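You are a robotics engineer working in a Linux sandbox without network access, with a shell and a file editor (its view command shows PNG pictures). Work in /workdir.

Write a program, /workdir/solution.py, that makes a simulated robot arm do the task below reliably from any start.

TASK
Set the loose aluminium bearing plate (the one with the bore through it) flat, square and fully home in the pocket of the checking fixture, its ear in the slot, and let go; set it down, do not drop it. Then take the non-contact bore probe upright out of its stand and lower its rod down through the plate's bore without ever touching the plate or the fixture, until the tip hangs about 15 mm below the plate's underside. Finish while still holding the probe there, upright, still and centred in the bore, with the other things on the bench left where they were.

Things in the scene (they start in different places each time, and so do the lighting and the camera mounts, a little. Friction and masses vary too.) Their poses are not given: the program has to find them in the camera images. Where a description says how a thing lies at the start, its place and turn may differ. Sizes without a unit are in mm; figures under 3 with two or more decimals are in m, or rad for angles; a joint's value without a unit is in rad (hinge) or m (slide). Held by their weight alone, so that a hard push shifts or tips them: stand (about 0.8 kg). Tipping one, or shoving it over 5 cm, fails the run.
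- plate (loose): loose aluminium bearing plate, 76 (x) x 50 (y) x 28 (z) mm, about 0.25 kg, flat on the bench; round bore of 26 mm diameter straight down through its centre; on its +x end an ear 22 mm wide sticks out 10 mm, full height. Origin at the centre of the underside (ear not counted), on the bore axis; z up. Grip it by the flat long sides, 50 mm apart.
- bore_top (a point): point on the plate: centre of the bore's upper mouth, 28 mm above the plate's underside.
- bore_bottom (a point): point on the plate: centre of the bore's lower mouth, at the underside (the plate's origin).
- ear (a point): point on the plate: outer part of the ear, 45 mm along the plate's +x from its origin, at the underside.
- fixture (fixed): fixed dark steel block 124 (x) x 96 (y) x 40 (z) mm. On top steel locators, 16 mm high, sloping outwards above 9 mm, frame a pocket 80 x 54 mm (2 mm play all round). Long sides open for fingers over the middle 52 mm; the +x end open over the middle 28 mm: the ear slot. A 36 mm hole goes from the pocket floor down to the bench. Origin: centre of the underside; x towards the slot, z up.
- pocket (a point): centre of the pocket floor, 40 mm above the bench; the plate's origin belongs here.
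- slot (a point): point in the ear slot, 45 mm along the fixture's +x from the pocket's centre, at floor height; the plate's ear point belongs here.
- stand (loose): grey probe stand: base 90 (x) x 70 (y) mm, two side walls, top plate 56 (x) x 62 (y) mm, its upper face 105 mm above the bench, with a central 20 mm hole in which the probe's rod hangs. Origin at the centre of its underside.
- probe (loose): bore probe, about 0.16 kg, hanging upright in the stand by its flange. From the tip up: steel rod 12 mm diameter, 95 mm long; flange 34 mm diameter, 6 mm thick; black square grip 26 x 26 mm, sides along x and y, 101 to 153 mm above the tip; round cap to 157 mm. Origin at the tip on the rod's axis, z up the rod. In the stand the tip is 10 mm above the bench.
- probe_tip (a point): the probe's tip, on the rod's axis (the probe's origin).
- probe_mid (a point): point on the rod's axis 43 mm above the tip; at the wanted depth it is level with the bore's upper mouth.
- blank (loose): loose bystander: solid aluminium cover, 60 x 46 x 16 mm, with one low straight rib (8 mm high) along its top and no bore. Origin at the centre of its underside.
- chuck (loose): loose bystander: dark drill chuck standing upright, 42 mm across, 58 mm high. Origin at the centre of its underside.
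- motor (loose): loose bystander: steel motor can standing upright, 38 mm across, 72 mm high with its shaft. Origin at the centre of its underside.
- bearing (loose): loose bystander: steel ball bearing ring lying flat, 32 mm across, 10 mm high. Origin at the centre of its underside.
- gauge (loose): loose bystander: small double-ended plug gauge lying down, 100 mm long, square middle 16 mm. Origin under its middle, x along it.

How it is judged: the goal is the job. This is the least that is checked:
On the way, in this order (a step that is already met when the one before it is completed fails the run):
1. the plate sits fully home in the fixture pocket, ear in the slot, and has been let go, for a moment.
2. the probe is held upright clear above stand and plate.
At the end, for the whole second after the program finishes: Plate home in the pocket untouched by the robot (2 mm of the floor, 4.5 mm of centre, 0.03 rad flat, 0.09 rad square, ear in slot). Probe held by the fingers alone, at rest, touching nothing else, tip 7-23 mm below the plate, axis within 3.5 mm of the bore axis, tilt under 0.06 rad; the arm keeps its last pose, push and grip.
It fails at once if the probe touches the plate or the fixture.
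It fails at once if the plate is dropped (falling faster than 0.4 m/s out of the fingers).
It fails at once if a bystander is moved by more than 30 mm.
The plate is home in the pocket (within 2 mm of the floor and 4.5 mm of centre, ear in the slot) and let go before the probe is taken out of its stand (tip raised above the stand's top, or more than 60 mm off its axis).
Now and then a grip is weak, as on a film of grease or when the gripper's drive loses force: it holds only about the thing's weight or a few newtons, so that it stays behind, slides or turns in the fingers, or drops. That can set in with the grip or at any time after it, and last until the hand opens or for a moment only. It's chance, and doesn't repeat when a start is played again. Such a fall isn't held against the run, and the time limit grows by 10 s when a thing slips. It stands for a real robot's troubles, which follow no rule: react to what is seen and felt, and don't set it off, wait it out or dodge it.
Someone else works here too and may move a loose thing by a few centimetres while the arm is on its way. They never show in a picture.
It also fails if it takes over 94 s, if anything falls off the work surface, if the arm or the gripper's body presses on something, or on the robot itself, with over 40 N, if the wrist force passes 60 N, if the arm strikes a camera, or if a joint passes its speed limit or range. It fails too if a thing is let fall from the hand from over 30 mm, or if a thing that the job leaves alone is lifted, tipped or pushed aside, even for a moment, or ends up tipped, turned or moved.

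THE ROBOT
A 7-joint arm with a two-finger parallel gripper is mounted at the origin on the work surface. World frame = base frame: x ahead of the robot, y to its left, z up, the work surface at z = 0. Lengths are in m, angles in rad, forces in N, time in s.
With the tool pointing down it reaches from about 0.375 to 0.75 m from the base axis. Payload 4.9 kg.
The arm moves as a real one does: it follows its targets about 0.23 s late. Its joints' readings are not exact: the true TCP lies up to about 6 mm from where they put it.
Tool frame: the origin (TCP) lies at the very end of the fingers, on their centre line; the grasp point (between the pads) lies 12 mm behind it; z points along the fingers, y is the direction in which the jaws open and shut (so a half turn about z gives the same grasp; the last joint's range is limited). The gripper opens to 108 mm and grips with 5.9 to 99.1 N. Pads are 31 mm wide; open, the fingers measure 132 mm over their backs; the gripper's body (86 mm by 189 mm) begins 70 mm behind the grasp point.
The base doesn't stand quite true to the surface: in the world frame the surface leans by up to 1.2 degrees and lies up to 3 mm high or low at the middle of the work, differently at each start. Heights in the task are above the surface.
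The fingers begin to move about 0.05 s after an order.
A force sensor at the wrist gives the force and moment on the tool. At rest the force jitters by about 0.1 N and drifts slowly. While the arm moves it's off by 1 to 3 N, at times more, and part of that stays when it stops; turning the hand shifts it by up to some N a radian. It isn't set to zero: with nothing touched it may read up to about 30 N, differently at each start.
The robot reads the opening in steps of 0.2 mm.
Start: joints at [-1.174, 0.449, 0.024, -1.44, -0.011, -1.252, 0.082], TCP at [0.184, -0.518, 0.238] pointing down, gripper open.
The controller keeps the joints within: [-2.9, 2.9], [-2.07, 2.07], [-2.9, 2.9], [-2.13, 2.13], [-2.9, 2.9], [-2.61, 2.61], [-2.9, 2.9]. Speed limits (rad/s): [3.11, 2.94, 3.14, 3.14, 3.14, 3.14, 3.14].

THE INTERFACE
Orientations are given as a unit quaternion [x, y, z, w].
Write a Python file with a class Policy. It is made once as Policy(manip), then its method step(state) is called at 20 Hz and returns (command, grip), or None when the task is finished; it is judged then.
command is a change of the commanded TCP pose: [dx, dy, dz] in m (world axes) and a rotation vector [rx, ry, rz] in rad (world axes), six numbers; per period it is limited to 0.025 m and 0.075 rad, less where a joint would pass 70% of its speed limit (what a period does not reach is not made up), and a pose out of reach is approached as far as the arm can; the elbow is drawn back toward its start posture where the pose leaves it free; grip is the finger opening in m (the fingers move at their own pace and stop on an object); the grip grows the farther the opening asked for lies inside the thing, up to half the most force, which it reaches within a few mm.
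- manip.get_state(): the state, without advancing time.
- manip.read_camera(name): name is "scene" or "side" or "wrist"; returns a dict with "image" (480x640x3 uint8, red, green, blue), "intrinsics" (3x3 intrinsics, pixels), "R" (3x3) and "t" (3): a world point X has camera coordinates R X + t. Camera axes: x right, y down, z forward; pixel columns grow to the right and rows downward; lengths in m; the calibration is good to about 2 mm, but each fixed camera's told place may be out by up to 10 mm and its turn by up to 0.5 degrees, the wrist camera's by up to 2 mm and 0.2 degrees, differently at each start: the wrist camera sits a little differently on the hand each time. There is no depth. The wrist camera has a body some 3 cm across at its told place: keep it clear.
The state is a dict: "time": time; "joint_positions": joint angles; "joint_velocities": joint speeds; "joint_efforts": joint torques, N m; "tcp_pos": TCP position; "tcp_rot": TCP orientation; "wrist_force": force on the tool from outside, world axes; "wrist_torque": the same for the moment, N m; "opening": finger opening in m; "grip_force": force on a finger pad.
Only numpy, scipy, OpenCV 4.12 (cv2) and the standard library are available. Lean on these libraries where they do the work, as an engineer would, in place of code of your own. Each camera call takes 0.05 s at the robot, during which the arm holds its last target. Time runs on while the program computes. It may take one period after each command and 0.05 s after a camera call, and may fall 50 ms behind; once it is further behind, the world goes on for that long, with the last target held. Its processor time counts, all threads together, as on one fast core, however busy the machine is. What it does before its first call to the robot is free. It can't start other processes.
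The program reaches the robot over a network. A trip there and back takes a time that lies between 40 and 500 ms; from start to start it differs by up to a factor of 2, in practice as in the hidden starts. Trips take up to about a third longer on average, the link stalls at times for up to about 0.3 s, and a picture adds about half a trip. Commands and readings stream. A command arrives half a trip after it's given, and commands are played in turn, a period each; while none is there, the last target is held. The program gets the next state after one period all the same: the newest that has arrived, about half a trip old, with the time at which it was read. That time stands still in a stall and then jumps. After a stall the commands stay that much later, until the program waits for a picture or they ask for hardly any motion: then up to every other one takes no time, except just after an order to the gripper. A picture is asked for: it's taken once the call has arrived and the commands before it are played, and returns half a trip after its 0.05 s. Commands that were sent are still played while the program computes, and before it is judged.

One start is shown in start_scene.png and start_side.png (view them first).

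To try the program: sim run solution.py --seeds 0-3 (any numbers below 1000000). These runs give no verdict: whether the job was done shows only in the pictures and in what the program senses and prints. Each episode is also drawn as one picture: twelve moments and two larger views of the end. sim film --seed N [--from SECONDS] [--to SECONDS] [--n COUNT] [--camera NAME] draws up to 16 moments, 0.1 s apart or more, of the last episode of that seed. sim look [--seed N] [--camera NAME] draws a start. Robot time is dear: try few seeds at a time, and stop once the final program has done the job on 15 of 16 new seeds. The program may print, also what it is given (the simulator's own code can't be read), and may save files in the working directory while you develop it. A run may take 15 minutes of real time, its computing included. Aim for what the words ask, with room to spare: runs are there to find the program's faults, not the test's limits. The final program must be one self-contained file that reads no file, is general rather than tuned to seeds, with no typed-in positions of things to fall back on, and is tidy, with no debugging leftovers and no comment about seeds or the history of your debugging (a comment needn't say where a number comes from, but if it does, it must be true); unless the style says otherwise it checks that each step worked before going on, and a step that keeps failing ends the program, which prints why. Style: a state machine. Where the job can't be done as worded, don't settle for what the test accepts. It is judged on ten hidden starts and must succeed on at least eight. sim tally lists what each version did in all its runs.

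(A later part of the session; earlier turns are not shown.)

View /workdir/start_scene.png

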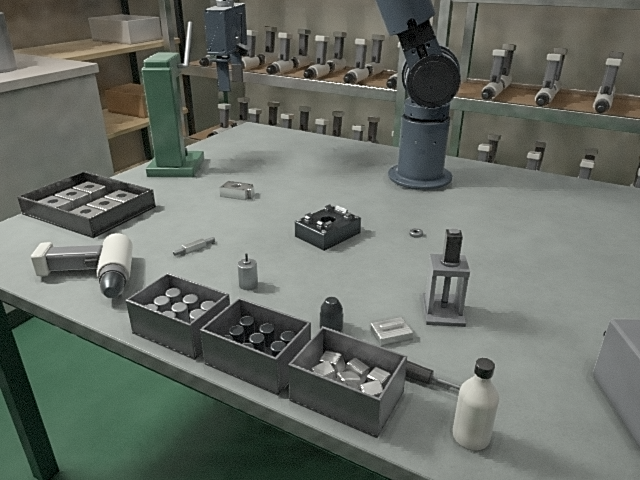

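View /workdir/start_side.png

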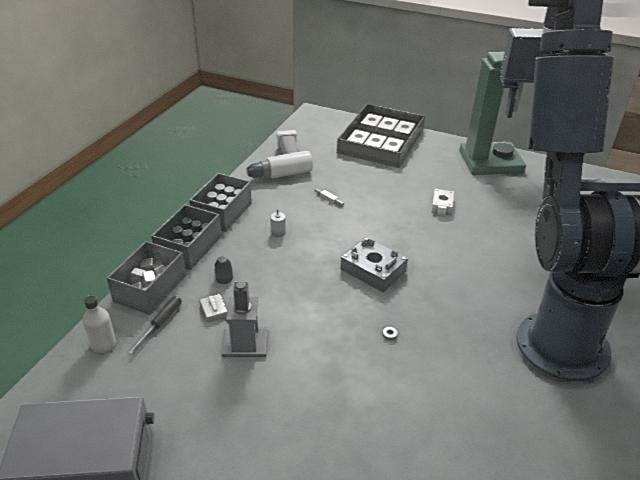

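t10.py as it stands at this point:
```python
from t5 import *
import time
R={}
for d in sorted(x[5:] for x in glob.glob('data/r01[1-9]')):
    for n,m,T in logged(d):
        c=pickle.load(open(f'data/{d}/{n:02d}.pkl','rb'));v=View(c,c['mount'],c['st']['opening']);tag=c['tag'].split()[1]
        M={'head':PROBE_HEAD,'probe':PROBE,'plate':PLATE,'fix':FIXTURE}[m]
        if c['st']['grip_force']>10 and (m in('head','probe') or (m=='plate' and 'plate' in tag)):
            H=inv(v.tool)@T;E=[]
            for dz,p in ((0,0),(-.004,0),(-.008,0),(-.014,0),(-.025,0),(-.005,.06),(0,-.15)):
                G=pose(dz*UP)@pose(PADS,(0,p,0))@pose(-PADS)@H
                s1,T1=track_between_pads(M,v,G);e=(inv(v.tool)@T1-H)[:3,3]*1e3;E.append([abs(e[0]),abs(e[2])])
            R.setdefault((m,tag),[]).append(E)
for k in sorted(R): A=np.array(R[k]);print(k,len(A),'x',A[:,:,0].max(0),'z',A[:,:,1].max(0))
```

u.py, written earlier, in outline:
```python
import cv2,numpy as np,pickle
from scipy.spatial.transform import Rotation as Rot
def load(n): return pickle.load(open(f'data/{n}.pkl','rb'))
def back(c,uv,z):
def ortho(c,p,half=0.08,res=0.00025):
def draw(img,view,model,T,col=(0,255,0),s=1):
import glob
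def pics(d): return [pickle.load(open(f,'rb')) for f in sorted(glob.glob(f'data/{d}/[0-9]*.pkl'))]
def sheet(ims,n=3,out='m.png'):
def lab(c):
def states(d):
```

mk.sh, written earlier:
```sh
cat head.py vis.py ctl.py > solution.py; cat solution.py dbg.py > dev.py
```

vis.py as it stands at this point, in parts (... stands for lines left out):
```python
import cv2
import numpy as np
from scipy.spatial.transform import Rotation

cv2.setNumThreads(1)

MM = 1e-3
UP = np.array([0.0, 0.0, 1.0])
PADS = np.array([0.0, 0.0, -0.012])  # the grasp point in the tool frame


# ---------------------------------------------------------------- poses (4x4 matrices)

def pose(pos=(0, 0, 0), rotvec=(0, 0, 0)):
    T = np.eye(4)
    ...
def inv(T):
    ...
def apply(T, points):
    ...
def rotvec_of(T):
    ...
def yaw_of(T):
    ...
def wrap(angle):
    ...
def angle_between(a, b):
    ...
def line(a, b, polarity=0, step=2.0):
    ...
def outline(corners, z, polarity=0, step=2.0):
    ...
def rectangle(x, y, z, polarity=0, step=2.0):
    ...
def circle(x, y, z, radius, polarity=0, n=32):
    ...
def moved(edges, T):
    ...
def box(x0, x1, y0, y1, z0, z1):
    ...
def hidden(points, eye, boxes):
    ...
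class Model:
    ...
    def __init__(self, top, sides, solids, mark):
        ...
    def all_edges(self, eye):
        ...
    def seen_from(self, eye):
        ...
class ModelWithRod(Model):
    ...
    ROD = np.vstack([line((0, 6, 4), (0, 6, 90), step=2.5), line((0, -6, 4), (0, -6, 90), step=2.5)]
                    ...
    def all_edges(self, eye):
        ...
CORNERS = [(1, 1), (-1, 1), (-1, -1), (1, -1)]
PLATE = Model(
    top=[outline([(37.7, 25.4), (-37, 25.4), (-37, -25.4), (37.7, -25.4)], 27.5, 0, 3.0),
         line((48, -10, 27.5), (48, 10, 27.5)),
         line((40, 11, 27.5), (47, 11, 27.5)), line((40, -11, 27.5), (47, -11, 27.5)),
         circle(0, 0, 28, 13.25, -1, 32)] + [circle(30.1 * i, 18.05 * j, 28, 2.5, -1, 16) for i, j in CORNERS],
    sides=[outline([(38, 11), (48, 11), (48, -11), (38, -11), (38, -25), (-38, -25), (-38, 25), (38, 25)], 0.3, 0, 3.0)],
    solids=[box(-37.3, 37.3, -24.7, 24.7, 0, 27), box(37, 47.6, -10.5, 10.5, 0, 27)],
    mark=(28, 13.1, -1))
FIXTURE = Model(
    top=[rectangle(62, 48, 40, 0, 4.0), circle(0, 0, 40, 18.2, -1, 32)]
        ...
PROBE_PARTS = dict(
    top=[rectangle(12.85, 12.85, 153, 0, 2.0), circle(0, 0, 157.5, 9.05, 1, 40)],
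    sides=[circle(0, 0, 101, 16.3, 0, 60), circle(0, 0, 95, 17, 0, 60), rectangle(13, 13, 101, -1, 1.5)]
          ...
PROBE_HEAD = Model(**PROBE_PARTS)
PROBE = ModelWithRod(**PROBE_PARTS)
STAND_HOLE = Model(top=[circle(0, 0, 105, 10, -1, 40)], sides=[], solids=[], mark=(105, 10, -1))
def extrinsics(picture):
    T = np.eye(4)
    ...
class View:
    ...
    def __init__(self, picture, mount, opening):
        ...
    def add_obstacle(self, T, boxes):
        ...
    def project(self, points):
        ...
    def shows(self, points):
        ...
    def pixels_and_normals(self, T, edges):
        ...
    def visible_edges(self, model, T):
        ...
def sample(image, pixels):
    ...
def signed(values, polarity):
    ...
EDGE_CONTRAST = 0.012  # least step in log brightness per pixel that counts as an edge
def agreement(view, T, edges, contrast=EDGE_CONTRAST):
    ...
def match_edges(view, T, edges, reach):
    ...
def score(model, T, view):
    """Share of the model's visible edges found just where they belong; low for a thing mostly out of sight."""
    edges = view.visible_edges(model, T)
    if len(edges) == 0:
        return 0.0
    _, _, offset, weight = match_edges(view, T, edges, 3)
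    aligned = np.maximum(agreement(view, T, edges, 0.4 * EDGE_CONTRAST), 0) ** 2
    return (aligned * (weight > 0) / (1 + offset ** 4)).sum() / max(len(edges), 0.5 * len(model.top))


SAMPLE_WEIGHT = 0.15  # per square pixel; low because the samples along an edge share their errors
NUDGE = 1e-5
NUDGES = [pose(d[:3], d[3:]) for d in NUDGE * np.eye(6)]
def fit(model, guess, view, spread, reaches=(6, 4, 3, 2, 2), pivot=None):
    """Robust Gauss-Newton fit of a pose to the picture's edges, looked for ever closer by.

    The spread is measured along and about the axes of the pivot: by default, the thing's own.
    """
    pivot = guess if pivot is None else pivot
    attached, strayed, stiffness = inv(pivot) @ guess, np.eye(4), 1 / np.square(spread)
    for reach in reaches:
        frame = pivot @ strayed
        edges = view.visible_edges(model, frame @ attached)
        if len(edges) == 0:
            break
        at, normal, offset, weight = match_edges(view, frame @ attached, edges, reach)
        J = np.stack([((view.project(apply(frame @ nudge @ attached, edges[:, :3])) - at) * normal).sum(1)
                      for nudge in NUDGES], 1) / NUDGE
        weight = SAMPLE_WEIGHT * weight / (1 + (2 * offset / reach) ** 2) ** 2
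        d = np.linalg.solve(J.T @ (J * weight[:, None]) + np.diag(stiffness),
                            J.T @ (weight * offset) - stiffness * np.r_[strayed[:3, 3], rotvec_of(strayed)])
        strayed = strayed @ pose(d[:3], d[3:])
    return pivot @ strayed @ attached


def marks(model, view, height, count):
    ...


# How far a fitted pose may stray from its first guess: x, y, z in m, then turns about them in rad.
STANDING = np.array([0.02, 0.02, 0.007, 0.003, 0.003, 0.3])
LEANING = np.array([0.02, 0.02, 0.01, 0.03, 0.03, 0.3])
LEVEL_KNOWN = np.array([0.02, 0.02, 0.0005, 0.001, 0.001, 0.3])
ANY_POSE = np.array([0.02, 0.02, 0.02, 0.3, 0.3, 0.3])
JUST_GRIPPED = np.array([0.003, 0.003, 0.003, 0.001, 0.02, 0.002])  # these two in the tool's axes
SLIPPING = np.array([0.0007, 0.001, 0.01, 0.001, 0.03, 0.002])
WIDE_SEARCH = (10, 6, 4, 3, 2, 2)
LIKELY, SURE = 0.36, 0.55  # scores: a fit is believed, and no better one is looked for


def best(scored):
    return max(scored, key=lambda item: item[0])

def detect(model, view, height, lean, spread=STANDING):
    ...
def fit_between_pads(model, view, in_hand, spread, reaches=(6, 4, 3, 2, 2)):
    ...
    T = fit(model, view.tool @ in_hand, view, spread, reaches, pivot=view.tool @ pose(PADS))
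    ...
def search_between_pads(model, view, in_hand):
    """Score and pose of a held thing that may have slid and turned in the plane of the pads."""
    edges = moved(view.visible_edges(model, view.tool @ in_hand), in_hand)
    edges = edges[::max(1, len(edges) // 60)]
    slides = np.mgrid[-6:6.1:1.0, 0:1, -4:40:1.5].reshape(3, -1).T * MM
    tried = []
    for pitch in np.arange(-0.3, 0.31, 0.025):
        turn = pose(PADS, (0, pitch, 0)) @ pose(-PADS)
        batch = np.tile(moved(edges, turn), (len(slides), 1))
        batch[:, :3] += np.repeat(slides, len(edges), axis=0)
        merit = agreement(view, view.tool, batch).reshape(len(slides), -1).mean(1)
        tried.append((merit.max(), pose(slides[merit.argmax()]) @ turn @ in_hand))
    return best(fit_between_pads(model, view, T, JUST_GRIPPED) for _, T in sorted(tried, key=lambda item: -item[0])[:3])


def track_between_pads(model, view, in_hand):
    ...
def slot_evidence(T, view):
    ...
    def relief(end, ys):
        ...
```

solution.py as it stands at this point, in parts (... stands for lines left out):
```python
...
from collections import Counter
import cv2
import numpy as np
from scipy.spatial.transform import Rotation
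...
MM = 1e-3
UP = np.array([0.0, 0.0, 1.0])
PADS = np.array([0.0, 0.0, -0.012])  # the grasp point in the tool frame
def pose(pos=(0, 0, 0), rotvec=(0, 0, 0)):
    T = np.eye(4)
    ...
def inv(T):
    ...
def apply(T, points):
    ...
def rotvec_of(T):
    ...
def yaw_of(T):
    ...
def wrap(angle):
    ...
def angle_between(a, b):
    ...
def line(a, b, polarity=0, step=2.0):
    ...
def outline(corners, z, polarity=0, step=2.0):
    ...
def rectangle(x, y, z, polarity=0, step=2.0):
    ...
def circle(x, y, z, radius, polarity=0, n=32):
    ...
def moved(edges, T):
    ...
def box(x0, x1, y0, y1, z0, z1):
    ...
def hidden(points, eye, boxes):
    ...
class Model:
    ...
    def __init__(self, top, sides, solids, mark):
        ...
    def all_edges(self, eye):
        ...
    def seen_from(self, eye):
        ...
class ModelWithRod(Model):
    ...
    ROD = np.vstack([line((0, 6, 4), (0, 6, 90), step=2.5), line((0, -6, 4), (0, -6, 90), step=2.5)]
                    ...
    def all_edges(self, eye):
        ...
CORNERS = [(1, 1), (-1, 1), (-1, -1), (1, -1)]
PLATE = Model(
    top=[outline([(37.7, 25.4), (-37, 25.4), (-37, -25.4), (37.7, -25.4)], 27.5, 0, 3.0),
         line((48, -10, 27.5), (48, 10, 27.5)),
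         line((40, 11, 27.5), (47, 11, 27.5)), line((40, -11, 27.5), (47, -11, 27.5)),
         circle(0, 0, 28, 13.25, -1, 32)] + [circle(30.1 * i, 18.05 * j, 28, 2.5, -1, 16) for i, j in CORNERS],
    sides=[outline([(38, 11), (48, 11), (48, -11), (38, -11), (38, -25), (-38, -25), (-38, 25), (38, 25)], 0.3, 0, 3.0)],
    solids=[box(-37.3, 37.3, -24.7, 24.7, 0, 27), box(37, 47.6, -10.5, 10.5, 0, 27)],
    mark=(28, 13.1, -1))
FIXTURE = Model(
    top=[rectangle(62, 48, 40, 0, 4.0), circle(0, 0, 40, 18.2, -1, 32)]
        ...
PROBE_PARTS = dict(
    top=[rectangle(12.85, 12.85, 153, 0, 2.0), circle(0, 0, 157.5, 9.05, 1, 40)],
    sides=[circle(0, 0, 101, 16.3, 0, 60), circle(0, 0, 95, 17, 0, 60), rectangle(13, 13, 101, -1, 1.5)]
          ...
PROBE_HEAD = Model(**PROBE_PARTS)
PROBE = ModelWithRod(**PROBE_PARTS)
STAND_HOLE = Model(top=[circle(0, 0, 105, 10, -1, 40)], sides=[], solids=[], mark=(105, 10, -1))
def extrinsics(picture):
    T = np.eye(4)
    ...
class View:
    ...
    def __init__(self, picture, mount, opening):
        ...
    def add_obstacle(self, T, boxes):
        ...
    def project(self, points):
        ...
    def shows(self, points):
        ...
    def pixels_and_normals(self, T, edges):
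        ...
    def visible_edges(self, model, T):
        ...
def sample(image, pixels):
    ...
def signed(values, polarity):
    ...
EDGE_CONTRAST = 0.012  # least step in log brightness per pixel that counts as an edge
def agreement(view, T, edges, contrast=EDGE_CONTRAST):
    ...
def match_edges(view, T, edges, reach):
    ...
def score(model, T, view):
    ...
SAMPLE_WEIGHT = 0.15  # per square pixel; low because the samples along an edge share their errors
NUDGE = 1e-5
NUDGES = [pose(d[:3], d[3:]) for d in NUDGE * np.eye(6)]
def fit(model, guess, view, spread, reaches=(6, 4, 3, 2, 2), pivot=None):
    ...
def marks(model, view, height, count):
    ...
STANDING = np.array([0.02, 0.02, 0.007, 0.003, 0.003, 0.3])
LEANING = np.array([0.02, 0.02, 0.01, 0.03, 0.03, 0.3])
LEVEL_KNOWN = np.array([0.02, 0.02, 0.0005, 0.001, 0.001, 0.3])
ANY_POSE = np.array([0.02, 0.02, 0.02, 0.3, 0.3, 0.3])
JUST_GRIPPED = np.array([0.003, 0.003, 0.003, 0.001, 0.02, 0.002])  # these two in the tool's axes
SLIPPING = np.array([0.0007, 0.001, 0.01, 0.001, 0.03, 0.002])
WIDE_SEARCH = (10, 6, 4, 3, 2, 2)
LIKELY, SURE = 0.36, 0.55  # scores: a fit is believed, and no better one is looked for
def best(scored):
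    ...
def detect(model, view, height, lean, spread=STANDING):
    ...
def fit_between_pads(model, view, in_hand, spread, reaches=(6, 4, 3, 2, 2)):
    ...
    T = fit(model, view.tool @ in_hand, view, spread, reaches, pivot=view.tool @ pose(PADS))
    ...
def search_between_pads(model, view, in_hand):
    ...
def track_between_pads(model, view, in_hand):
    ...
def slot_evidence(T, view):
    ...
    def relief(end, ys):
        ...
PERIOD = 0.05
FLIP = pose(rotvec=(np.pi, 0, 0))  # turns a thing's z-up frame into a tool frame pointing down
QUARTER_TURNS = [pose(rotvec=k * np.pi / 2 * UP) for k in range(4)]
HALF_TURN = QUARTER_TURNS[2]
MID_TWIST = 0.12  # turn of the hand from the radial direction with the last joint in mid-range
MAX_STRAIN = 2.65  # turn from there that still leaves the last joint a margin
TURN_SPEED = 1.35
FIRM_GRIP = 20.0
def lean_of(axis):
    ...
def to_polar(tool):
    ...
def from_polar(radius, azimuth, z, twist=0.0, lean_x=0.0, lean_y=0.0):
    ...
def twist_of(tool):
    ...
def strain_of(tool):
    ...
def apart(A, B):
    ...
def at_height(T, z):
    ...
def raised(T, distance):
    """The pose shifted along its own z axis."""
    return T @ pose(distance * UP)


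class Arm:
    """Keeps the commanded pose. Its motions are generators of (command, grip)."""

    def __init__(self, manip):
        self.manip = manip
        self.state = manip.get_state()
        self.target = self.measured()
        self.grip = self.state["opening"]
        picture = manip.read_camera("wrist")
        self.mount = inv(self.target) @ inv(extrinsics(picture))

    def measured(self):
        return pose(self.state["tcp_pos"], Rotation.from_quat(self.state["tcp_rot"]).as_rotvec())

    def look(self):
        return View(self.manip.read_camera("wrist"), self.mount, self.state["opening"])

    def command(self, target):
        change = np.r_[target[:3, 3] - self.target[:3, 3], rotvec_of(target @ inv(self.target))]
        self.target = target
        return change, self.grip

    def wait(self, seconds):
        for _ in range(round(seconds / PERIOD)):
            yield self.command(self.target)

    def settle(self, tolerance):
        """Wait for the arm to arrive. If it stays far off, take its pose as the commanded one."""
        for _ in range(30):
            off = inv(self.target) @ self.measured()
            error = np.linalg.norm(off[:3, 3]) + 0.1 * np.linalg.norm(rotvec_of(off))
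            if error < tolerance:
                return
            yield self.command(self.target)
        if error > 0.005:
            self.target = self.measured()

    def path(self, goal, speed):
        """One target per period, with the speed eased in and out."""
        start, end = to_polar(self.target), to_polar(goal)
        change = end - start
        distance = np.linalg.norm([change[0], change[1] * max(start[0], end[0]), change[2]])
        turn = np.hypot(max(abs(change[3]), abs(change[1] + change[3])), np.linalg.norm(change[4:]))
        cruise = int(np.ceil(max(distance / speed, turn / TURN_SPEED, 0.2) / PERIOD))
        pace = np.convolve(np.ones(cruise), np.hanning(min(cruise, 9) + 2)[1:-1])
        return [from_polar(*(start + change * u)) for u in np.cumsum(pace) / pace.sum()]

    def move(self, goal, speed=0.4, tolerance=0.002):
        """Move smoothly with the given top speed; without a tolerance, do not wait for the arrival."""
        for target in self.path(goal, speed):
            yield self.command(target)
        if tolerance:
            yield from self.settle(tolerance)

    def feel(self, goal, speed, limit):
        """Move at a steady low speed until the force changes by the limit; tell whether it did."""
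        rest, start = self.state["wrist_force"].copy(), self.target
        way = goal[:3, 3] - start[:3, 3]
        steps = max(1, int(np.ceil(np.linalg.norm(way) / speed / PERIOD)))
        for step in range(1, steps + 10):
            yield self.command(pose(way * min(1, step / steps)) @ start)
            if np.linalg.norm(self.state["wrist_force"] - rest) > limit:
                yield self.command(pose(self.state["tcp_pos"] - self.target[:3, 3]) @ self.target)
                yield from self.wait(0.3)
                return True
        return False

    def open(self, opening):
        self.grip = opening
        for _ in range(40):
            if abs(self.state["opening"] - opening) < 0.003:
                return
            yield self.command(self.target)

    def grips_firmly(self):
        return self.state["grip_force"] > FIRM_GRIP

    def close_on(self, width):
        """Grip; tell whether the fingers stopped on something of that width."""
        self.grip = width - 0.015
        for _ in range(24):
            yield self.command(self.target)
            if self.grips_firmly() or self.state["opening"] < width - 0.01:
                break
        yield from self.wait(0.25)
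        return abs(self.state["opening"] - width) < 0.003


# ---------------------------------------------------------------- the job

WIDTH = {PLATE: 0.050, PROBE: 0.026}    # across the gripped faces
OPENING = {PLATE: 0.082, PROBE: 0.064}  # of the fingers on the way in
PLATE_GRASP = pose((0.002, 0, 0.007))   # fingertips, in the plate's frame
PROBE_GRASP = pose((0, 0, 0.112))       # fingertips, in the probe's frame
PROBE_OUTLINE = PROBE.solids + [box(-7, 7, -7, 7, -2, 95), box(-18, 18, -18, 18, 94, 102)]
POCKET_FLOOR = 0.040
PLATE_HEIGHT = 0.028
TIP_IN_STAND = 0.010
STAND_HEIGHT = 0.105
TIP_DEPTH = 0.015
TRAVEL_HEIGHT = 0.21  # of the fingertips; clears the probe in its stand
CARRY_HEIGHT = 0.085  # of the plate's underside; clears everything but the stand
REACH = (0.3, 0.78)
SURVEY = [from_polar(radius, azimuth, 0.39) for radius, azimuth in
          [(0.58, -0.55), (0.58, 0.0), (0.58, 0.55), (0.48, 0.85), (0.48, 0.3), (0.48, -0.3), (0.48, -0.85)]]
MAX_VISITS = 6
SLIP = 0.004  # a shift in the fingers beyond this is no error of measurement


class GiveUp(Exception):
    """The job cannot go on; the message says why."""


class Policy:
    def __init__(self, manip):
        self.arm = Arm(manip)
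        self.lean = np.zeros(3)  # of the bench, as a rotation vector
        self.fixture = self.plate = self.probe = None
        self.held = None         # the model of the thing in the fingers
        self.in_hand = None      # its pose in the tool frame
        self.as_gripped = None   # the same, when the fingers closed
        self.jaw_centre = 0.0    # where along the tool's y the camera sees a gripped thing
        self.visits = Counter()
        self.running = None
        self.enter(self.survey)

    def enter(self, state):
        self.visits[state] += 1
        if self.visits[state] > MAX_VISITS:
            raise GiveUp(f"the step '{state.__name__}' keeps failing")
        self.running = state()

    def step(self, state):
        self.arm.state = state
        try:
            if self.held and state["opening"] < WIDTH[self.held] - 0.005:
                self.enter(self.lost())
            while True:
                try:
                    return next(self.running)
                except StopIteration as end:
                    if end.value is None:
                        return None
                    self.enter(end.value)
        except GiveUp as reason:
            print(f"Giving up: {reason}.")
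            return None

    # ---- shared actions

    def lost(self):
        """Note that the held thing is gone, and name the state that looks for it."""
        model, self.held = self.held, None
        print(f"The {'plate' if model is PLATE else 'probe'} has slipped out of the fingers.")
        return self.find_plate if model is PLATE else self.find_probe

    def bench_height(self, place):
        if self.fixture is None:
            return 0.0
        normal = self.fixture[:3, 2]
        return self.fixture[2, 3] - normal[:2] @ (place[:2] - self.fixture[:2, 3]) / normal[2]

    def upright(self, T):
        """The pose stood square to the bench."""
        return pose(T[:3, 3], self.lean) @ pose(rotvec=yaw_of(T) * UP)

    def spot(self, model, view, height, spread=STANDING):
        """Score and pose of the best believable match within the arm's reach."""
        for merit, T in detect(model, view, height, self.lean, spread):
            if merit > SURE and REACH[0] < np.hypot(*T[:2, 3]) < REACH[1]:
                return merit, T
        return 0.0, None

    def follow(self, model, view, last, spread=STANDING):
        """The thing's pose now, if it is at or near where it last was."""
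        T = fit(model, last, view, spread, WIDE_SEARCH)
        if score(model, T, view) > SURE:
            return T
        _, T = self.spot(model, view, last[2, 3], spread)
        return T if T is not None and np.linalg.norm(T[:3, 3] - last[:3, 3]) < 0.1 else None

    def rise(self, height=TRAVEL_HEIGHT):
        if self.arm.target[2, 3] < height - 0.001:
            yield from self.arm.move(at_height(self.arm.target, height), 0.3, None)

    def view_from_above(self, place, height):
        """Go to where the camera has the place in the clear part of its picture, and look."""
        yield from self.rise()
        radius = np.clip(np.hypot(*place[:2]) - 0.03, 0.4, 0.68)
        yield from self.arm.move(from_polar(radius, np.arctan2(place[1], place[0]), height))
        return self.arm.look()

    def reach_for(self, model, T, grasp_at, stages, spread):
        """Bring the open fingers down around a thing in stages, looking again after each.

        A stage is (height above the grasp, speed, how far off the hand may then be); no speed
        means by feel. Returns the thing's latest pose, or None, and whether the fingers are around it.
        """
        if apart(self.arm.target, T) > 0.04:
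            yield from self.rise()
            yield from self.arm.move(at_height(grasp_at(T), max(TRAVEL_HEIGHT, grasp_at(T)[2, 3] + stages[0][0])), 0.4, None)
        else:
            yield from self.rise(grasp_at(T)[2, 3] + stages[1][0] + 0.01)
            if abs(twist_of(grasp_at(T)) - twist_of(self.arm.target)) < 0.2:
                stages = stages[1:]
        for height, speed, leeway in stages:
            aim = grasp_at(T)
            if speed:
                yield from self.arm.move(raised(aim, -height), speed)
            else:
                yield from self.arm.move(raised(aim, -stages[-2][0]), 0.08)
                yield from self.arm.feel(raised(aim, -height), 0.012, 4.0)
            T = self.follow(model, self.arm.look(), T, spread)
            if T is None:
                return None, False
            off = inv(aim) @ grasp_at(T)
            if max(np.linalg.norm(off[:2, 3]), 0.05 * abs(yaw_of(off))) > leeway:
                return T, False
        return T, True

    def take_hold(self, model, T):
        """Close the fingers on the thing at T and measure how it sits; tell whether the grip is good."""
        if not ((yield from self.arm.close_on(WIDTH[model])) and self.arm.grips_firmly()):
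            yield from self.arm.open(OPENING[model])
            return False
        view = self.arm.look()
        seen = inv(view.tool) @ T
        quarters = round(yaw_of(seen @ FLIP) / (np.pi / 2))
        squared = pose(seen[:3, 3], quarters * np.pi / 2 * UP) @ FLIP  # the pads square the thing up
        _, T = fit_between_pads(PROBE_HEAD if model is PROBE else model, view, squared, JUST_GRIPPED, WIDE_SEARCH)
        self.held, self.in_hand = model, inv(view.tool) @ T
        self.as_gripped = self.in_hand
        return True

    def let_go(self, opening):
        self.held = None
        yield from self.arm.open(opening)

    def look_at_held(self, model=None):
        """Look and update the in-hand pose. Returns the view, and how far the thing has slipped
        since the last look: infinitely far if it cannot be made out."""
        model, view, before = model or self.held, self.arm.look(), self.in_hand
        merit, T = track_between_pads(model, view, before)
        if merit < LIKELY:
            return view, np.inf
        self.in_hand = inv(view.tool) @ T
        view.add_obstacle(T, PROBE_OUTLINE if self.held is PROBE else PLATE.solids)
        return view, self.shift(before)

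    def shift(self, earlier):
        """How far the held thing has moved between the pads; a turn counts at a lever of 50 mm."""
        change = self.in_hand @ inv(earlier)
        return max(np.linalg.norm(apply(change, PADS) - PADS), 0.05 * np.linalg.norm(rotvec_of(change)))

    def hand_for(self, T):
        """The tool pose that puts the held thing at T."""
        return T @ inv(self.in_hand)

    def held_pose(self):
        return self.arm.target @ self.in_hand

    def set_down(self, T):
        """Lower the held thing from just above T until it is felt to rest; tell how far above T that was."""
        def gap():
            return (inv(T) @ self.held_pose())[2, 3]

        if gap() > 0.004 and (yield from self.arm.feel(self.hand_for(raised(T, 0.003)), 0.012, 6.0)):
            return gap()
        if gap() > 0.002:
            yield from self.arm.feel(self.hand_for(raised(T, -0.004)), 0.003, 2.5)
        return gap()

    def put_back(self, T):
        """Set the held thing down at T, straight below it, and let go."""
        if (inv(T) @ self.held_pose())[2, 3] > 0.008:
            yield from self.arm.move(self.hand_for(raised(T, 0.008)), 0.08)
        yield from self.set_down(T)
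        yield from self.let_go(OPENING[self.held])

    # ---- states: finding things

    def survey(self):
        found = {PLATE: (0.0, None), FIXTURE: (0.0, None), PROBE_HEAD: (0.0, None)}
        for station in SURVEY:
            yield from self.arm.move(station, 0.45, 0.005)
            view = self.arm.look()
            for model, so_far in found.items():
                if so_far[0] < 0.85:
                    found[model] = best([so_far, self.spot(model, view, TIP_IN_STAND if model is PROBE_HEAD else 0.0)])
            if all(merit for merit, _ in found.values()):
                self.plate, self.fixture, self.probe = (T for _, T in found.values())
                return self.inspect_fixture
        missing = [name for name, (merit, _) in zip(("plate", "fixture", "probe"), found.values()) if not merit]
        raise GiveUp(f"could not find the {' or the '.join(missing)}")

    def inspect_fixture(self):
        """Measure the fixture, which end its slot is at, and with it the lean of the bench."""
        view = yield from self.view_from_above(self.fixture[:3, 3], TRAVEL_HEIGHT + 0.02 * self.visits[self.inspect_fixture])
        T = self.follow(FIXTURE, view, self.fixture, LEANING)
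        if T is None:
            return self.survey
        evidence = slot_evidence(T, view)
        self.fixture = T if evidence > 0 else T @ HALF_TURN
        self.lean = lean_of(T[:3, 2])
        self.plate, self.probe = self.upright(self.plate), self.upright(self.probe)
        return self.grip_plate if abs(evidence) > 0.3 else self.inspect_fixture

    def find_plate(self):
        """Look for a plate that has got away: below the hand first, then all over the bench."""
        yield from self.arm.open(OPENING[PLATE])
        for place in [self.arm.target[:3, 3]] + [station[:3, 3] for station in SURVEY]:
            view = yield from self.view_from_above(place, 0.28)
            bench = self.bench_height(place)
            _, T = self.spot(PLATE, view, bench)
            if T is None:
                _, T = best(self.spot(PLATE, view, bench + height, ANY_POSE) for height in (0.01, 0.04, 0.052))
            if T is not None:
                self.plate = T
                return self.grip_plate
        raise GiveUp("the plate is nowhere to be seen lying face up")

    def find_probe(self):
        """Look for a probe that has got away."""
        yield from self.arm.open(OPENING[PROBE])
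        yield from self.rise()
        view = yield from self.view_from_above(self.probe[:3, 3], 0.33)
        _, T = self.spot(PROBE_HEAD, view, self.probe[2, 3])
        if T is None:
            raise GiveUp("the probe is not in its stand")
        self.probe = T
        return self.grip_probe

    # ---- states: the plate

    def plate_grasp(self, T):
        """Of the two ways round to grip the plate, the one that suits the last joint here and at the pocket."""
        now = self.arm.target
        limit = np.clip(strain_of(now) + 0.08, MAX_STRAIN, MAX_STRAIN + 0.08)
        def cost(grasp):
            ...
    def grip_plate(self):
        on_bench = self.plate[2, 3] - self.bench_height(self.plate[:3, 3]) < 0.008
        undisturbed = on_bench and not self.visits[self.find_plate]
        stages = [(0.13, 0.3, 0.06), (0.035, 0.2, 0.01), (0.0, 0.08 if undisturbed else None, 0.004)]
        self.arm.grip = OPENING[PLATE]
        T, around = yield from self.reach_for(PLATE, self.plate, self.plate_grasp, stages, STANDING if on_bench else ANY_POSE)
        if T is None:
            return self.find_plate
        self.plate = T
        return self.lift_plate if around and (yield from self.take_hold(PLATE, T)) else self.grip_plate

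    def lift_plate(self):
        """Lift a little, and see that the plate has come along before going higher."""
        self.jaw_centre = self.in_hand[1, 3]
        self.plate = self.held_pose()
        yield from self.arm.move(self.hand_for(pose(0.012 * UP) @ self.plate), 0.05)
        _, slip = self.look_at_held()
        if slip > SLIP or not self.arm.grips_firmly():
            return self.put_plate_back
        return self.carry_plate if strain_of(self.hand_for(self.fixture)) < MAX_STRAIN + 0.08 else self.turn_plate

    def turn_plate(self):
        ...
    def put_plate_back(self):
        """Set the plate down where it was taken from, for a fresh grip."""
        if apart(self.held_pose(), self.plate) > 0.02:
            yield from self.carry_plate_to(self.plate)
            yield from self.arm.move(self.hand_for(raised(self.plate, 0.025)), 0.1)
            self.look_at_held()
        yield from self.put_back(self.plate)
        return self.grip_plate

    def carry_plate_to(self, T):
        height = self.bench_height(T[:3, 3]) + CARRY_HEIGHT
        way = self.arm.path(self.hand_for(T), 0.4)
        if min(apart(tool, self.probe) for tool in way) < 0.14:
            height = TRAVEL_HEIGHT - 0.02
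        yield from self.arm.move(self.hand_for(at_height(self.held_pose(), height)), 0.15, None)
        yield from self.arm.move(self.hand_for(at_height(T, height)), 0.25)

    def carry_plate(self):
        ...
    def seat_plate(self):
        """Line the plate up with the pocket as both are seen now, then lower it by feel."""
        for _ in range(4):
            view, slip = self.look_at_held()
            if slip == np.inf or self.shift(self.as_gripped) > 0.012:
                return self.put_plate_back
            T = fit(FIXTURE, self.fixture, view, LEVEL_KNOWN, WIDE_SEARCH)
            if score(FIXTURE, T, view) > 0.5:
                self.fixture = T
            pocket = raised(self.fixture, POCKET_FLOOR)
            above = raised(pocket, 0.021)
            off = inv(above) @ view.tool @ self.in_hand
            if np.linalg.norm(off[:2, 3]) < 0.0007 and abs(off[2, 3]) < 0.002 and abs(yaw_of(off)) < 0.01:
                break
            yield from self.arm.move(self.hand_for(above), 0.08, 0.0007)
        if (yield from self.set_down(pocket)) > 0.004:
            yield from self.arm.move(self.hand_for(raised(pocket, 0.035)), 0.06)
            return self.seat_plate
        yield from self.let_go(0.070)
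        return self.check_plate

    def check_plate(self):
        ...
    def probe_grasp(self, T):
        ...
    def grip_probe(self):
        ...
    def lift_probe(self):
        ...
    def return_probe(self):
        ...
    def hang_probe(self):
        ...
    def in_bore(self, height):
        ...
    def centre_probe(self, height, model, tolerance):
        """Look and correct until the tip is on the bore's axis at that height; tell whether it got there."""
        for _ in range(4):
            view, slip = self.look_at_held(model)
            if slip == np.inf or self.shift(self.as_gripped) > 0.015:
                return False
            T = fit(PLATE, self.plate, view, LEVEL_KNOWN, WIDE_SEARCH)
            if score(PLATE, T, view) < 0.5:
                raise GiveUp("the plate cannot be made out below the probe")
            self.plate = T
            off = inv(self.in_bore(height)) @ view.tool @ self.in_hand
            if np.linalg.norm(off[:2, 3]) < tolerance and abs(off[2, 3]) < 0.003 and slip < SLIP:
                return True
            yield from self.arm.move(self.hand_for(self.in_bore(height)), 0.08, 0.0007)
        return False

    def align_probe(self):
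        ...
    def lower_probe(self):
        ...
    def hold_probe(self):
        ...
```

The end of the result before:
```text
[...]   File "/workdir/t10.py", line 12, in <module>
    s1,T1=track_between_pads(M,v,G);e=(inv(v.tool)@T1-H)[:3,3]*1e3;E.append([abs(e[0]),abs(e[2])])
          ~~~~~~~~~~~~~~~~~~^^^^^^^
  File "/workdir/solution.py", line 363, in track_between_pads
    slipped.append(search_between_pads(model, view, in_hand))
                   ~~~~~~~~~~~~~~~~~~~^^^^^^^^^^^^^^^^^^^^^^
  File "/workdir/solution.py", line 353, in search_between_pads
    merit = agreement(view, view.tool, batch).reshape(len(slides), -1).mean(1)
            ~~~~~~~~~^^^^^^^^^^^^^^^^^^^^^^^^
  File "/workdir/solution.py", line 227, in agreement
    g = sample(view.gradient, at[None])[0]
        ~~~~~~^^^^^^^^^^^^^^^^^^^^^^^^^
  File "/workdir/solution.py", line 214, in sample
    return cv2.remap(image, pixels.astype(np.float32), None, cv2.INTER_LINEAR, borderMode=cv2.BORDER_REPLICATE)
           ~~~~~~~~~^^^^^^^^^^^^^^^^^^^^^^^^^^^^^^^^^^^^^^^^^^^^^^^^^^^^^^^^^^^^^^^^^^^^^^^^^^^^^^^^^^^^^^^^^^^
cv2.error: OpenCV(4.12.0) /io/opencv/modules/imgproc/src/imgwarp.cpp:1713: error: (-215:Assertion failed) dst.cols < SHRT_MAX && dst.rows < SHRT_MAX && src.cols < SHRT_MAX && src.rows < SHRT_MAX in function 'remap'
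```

```bash
cd /workdir; python3 - <<'E'
def rep(a,b):
    global s
    assert a in s,a; s=s.replace(a,b)
s=open('vis.py').read()
rep('''    edges = moved(view.visible_edges(model, view.tool @ in_hand), in_hand)
    edges = edges[::max(1, len(edges) // 60)]
''','''    edges = moved(view.visible_edges(model, view.tool @ in_hand), in_hand)
    edges = edges[::1 + len(edges) // 70]
''')
rep('''    slides = np.mgrid''','''    if len(edges) == 0:
        return 0.0, view.tool @ in_hand
    slides = np.mgrid''')
open('vis.py','w').write(s)
E
sh mk.sh; time OMP_NUM_THREADS=1 python3 t10.py
```

```text
('head', 'grip_probe') 5 x [0.107 0.661 0.641 0.641 0.661 8.303 0.338] z [0.142 2.248 3.273 2.561 2.521 4.09  2.859]
('head', 'lift_probe') 4 x [0.344 0.801 0.326 0.27  0.43  0.531 0.399] z [0.089 3.654 3.338 4.067 4.53  2.997 2.92 ]
('head', 'lower_probe') 5 x [0.142 0.64  0.415 0.398 0.516 0.211 0.159] z [0.188 0.577 3.196 3.238 6.896 3.175 1.082]
('plate', 'grip_plate') 7 x [0.212 0.196 1.701 0.528 1.713 0.263 1.864] z [0.076 0.279 0.639 0.235 1.1   0.563 0.711]
('plate', 'lift_plate') 7 x [0.108 0.12  0.124 0.294 0.077 0.255 0.089] z [0.045 0.192 0.292 1.245 0.325 0.966 0.178]
('plate', 'seat_plate') 12 x [0.022 0.048 0.092 0.06  0.056 0.272 0.047] z [0.164 0.218 0.49  0.274 0.233 0.335 0.304]
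('probe', 'align_probe') 8 x [0.055 0.172 0.088 0.088 0.539 1.63  0.289] z [0.226 0.563 0.469 0.469 2.336 6.87  1.541]
('probe', 'lift_probe') 3 x [0.058 0.244 0.318 0.125 2.022 1.729 0.185] z [0.228 1.01  1.289 0.484 6.937 6.897 0.753]

real	1m3.916s
user	1m3.616s
sys	0m0.256s
```

```bash
cd /workdir; python3 -c "
from u import *
trace('r012',17.8,21.5,2)"; grep -A8 -m1 lift_plate data/r012/log.txt
```

```text
17.91 turn_plate [ 489.3 -309.8   11.8] [ 1.  -0.6  1.4] [-3.6  3.8 -6.1] op 49.8 gf 49.5
18.01 turn_plate [ 489.3 -309.8   11.8] [ 0.8 -0.7  1.4] [-3.4  3.3 -6.6] op 49.8 gf 49.5
18.11 turn_plate [ 489.3 -309.8   11.8] [ 0.6 -0.6  1.3] [-3.5  3.8 -6.6] op 49.8 gf 49.5
18.19 turn_plate [ 489.3 -309.8   11.8] [ 0.4 -0.5  1.2] [-3.3  3.8 -6.7] op 49.8 gf 49.5
18.31 put_plate_back [ 489.3 -309.8   11.8] [-0.3 -0.3  0.7] [-3.5  3.8 -6.8] op 49.8 gf 49.5
18.41 put_plate_back [ 489.3 -309.8   11.8] [-0.3 -0.3  0.5] [-3.2  3.7 -6.6] op 49.8 gf 49.5
18.51 put_plate_back [ 489.3 -309.8   11.8] [-0.1 -0.3  0.5] [-3.5  3.8 -6.6] op 49.8 gf 49.5
18.54 put_plate_back [ 489.3 -309.8   11.2] [-0.1 -0.2  1. ] [-3.3  3.7 -6.3] op 49.8 gf 49.5
18.70 put_plate_back [ 489.2 -309.8   10.1] [ 0.  -0.2  2.1] [-3.2  3.7 -6.6] op 49.8 gf 49.5
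18.77 put_plate_back [ 489.2 -309.7    9. ] [ 0.1 -0.2  3.3] [-3.4  3.7 -6.6] op 49.8 gf 49.5
18.90 put_plate_back [ 489.2 -309.7    7.9] [ 0.1 -0.2  4.4] [-3.4  3.8 -6.5] op 49.8 gf 49.5
19.01 put_plate_back [ 489.1 -309.7    6.8] [ 0.2 -0.2  5.5] [-3.4  3.9 -6.4] op 49.8 gf 49.5
19.08 put_plate_back [ 489.1 -309.7    6.8] [ 0.  -0.2  5.3] [-3.2  3.8 -6.5] op 49.8 gf 49.5
19.18 put_plate_back [ 489.1 -309.7    6.8] [-0.2 -0.1  4.6] [-3.4  3.9 -6.4] op 49.8 gf 49.5
19.30 put_plate_back [ 489.1 -309.7    6.8] [-0.1 -0.1  3.4] [-3.1  4.1 -6.3] op 49.8 gf 49.5
19.37 put_plate_back [ 489.1 -309.7    6.8] [-0.1 -0.1  2.7] [-3.4  3.7 -6.6] op 49.8 gf 49.5
19.49 put_plate_back [ 489.1 -309.7    6.6] [-0.1 -0.2  1.6] [-3.4  3.9 -6.5] op 49.8 gf 49.5
19.60 put_plate_back [ 489.1 -309.7    6.3] [-0.  -0.1  1.3] [-3.4  4.  -6.5] op 49.8 gf 49.5
19.71 put_plate_back [ 489.1 -309.7    6. ] [ 0.  -0.2  1.4] [-3.5  3.7 -6.5] op 49.8 gf 49.5
19.80 put_plate_back [ 489.1 -309.7    5.7] [ 0.  -0.2  1.7] [-3.3  3.8 -6.6] op 49.8 gf 49.5
19.91 put_plate_back [ 489.1 -309.7    5.4] [ 0.1 -0.2  1.9] [-3.2  3.8 -6.5] op 49.8 gf 49.5
20.01 put_plate_back [ 489.1 -309.7    5.1] [ 0.1 -0.2  2.1] [-3.3  3.8 -6.4] op 49.8 gf 49.5
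20.11 put_plate_back [ 489.1 -309.7    4.8] [ 0.1 -0.3  2.2] [-3.2  3.8 -6.5] op 49.8 gf 49.5
20.21 put_plate_back [ 489.1 -309.7    4.5] [ 0.1 -0.2  2.2] [-3.3  3.7 -6.4] op 49.8 gf 49.5
20.31 put_plate_back [ 489.1 -309.7    4.3] [ 0.1 -0.2  2.2] [-3.3  3.9 -6.3] op 49.8 gf 49.5
20.41 put_plate_back [ 489.1 -309.7    4. ] [ 0.2 -0.3  2.3] [-3.6  3.9 -3.3] op 49.8 gf 49.5
20.50 put_plate_back [ 489.2 -310.1    6.3] [ 0.1 -0.1 -0.1] [-4.2  4.5 -0.7] op 49.8 gf 49.5
20.59 put_plate_back [ 489.2 -310.1    6.3] [ 0.2 -0.2 -0.2] [-4.6  4.8  2.6] op 49.8 gf 49.5
20.70 put_plate_back [ 489.2 -310.1    6.3] [ 0.3 -0.3 -0.2] [-5.   5.   5.4] op 49.8 gf 49.5
20.81 put_plate_back [ 489.2 -310.1    6.3] [ 0.5 -0.5 -0.3] [-5.5  5.3  8.2] op 49.8 gf 49.5
20.92 put_plate_back [ 489.2 -310.1    6.3] [ 0.6 -0.6 -0.2] [-4.6  4.3  0.7] op 49.8 gf 49.5
21.01 put_plate_back [ 489.2 -310.1    6.3] [ 0.7 -0.5 -0. ] [-3.3  3.5 -4.4] op 49.8 gf 49.5
21.11 put_plate_back [ 489.2 -310.1    6.3] [ 0.3 -0.3  0. ] [-3.4  3.9 -4.6] op 49.8 gf 49.5
21.19 put_plate_back [ 489.2 -310.1    6.3] [ 0.1 -0.2  0.1] [-3.4  4.  -3.5] op 52.0 gf 0.0
21.31 put_plate_back [ 489.2 -310.1    6.3] [ 0.  -0.2  0.4] [-3.2  4.  -3.5] op 65.1 gf 0.0
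21.40 put_plate_back [ 489.2 -310.1    6.3] [ 0.1 -0.2  0.5] [-3.5  3.9 -3.5] op 77.0 gf 0.0
15.5 lift_plate
    #10 plate 0.92 W [ 492.03 -310.66    9.22] yaw 2.781 n [-6.21  7.52] H [1.82 0.55 7.3 ] [-1.24 -0.01]
   slip 1.6
16.6 turn_plate
18.2 put_plate_back
21.4 grip_plate
    #11 plate 0.96 W [ 492.64 -308.44   -1.62] yaw -2.944 n [24.92 -4.37] H [ -4.23   1.21 135.48] [1.39 0.33]
    #12 plate 0.94 W [ 492.67 -308.77   -1.92] yaw -2.942 n [24.3 -4.5] H [-2.11 -0.11 42.9 ] [2.07 0.18]
    #13 plate 0.93 W [ 492.82 -308.94   -3.23] yaw -2.944 n [23.79 -4.65] H [-2.39 -0.17  8.39] [2.51 0.6 ]
```

```bash
cd /workdir; python3 - <<'E'
def between(a,b,new):
    global s
    i=s.index(a); j=s.index(b,i) if b else len(s); s=s[:i]+new+s[j:]
def rep(a,b):
    global s
    assert a in s,a; s=s.replace(a,b)
s=open('vis.py').read()
between("JUST_GRIPPED =","WIDE_SEARCH",'''# The same for a held thing, about the grasp point and in the tool's axes.
JUST_GRIPPED = np.array([0.003, 0.003, 0.003, 0.001, 0.008, 0.002])
SLIPPING = np.array([0.0007, 0.001, 0.01, 0.001, 0.03, 0.002])
SLIPPED = np.array([0.01, 0.001, 0.02, 0.001, 0.1, 0.002])
''')
rep("fit_between_pads(model, view, T, JUST_GRIPPED) for","fit_between_pads(model, view, T, SLIPPED) for")
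rep("UP = np.array([0.0, 0.0, 1.0])\n","UP = np.array([0.0, 0.0, 1.0])\n")
open('vis.py','w').write(s)
s=open('ctl.py').read()
between("    def spot(","    def rise(",'''    def spot(self, model, view, height, spread=STANDING):
        """Score and pose of the best believable match within the arm's reach."""
        for merit, T in detect(model, view, height, self.lean, spread):
            if merit > LIKELY and REACH[0] < np.hypot(*T[:2, 3]) < REACH[1]:
                return merit, T
        return NOT_FOUND

    def follow(self, model, view, last, spread=STANDING):
        """The thing's pose now, or None if it is not at or near where it last was."""
        T = fit(model, last, view, spread, WIDE_SEARCH)
        merit = score(model, T, view)
        if merit < SURE:
            merit, T = best([(merit, T), self.spot(model, view, last[2, 3], spread)])
        if merit < LIKELY or apart(T, last) > 0.1:
            return None
        if model is PLATE:  # only the ear tells its two ends apart
            other = fit(model, T @ HALF_TURN, view, spread)
            _, T = best([(merit + 0.02, T), (score(model, other, view), other)])
        return T

''')
rep("MAX_VISITS = 6","NOT_FOUND = (0.0, None)\nMAX_VISITS = 6")
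between("    def survey(","    def inspect_fixture",'''    def survey(self):
        found = dict.fromkeys((PLATE, FIXTURE, PROBE_HEAD), NOT_FOUND)
        for number, station in enumerate(SURVEY):
            yield from self.arm.move(station, 0.45, 0.005)
            view = self.arm.look()
            for model, so_far in found.items():
                found[model] = best([so_far, self.spot(model, view, TIP_IN_STAND if model is PROBE_HEAD else 0.0)])
            if min(merit for merit, _ in found.values()) > (SURE if number < 2 else 0.45):
                break
        self.plate, self.fixture, self.probe = (T for _, T in found.values())
        missing = [name for name, (_, T) in zip(("plate", "fixture", "probe"), found.values()) if T is None]
        if missing:
            raise GiveUp(f"could not find the {' or the '.join(missing)}")
        return self.inspect_fixture

''')
between("    def find_plate(","    # ---- states: the plate",'''    def find_plate(self):
        """Look for a plate that has got away: below the hand first, then all over the bench."""
        yield from self.arm.open(OPENING[PLATE])
        for place in [self.arm.target] + SURVEY:
            view = yield from self.view_from_above(place, 0.28)
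            bench = self.bench_height(place)
            merit, T = self.spot(PLATE, view, bench)
            if merit < SURE:  # it may lie askew, or on the fixture
                merit, T = best([(merit, T)] + [self.spot(PLATE, view, bench + z, ANY_POSE) for z in (0.01, 0.04, 0.052)])
            if T is not None:
                self.plate = T
                return self.grip_plate
        raise GiveUp("the plate is nowhere to be seen lying face up")

    def find_probe(self):
        """Look for the probe: where it last hung first, then all over the bench."""
        yield from self.arm.open(OPENING[PROBE])
        for place in [self.probe] + SURVEY:
            view = yield from self.view_from_above(place, 0.36)
            _, T = self.spot(PROBE_HEAD, view, self.bench_height(place) + TIP_IN_STAND)
            if T is not None:
                self.probe = T
                return self.grip_probe
        raise GiveUp("the probe is not in its stand, and cannot be taken upright from anywhere else")

''')
between("    def bench_height","    def upright",'''    def bench_height(self, place):
        normal = self.fixture[:3, 2]
        return self.fixture[2, 3] - normal[:2] @ (place[:2, 3] - self.fixture[:2, 3]) / normal[2]

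''')
rep("self.bench_height(self.plate[:3, 3])","self.bench_height(self.plate)");rep("self.bench_height(T[:3, 3])","self.bench_height(T)")
between("        radius = np.clip(np.hypot(*place","        return self.arm.look()",'''        x, y = place[:2, 3]
        yield from self.arm.move(from_polar(np.clip(np.hypot(x, y) - 0.03, 0.4, 0.64), np.arctan2(y, x), height))
''')
rep("        view = yield from self.view_from_above(self.fixture[:3, 3], TRAVEL_HEIGHT + 0.02 * self.visits[self.inspect_fixture])","        height = TRAVEL_HEIGHT + 0.02 * self.visits[self.inspect_fixture]\n        view = yield from self.view_from_above(self.fixture, height)")
rep("        self.plate = self.held_pose()\n","")
rep("score(FIXTURE, T, view) > 0.5","score(FIXTURE, T, view) > LIKELY");rep("score(PLATE, T, view) < 0.5","score(PLATE, T, view) < LIKELY")
rep("self.shift(self.as_gripped) > 0.012","self.shift(self.as_gripped) > MAX_SHIFT");rep("self.shift(self.as_gripped) > 0.015","self.shift(self.as_gripped) > MAX_SHIFT")
rep("SLIP = 0.004","MAX_SHIFT = 0.016  # up to here a slip is made up for; beyond it the thing is gripped anew\nSLIP = 0.004")
between("    def shift(","    def hand_for(",'''    def shift(self, earlier):
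        """How far the held thing has moved between the pads; a turn counts as far as it moves the far end."""
        change = self.in_hand @ inv(earlier)
        return max(np.linalg.norm(apply(change, PADS) - PADS), LEVER[self.held] * np.linalg.norm(rotvec_of(change)))

''')
rep("PLATE_GRASP =","LEVER = {PLATE: 0.045, PROBE: 0.120}    # from the pads to the thing's far end\nPLATE_GRASP =")
rep('''        self.in_hand = inv(view.tool) @ T
        view.add_obstacle(T, PROBE_OUTLINE if self.held is PROBE else PLATE.solids)
        return view, self.shift(before)''','''        self.in_hand = inv(view.tool) @ T
        view.add_obstacle(T, PROBE_OUTLINE if self.held is PROBE else PLATE.solids)
        slip = self.shift(before)
        if model is PROBE_HEAD and slip < 0.5 * SLIP:  # the head alone tells little about where the tip is
            self.in_hand = before
        return view, slip''')
rep('''[2, 3] > 0.008:
            yield from self.arm.move(self.hand_for(raised(T, 0.008)), 0.08)''','''[2, 3] > 0.02:
            yield from self.arm.move(self.hand_for(raised(T, 0.02)), 0.1)''')
rep('''            yield from self.arm.move(self.hand_for(raised(self.plate, 0.025)), 0.1)
''','')
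open('ctl.py','w').write(s)
E
sh mk.sh
cat > inj.py <<'E'
_P2=Policy
class Policy(_P2):
    """dev only: faults made by hand to exercise the recovery states"""
    def carry_plate(s):
        if s.visits[s.carry_plate]==1 and MODE=='bench':
            a=s.held_pose(); T=pose((0,0,0),(0,0,-0.12*np.sign(a[1,3])))@a@pose(rotvec=0.5*UP)
            yield from s.arm.move(s.hand_for(raised(T,-.008)),0.1)
            s.arm.grip=.06; yield from s.arm.wait(.5); s.arm.grip=.035
            s.held=None; yield from s.arm.open(.07); yield from s.arm.move(raised(s.arm.target,-.08),.2); return s.find_plate
        return (yield from super().carry_plate())
    def seat_plate(s):
        if s.visits[s.seat_plate]==1 and MODE=='askew':
            T=raised(s.fixture,.06)@pose((.012,.003,0),(0,0,.1))
            yield from s.arm.move(s.hand_for(T),0.08)
            yield from s.arm.feel(s.hand_for(raised(T,-.01)),.005,3)
            yield from s.let_go(.07); return s.check_plate
        return (yield from super().seat_plate())
    def hold_probe(s):
        if s.visits[s.hold_probe]==1 and MODE=='bench': return s.return_probe
        return (yield from super().hold_probe())
E
(cat dev.py inj.py; echo "MODE='bench'") > i1.py; (cat dev.py inj.py; echo "MODE='askew'") > i2.py; sim run i1.py --seeds 15; sim run i2.py --seeds 16
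```

```text
seed 15: ran (63.36 s, 1.07 s of it while the program computed)
  peaks (forces smoothed over 0.04 s; joint_speed as a share of its limit): {'wrist_N': 17.78, 'joint_speed': 0.31}
  printed:
    data/r017
    survey@0 inspect_fixture@6 grip_plate@9 lift_plate@16 carry_plate@17 [WEAK 19.2 gf 10.5] find_plate@21 grip_plate@24 lift_plate@32 carry_plate@33 seat_plate@38 [contact 15.6] seat_plate@42 [contact 16.3] seat_plate@48 [contact 16.9] seat_plate@51 [contact 16.5] seat_plate@55 [contact 16.2] seat_plate@58 [contact 16.6] seat_plate@62 Giving up: the step 'seat_plate' keeps failing.
seed 15 drawn, picture: /workdir/pics/film_20_15.png
1 run
seed 16: ran (41.2 s, 0.59 s of it while the program computed)
  peaks (forces smoothed over 0.04 s; joint_speed as a share of its limit): {'wrist_N': 1.85, 'joint_speed': 0.4}; upsets: ['plate was moved 20 mm at 10.4 s']
  printed:
    data/r018
    survey@0 inspect_fixture@6 grip_plate@8 grip_plate@15 grip_plate@19 grip_plate@25 grip_plate@29 grip_plate@36 grip_plate@40 Giving up: the step 'grip_plate' keeps failing.
seed 16 drawn, picture: /workdir/pics/film_21_16.png
1 run
```

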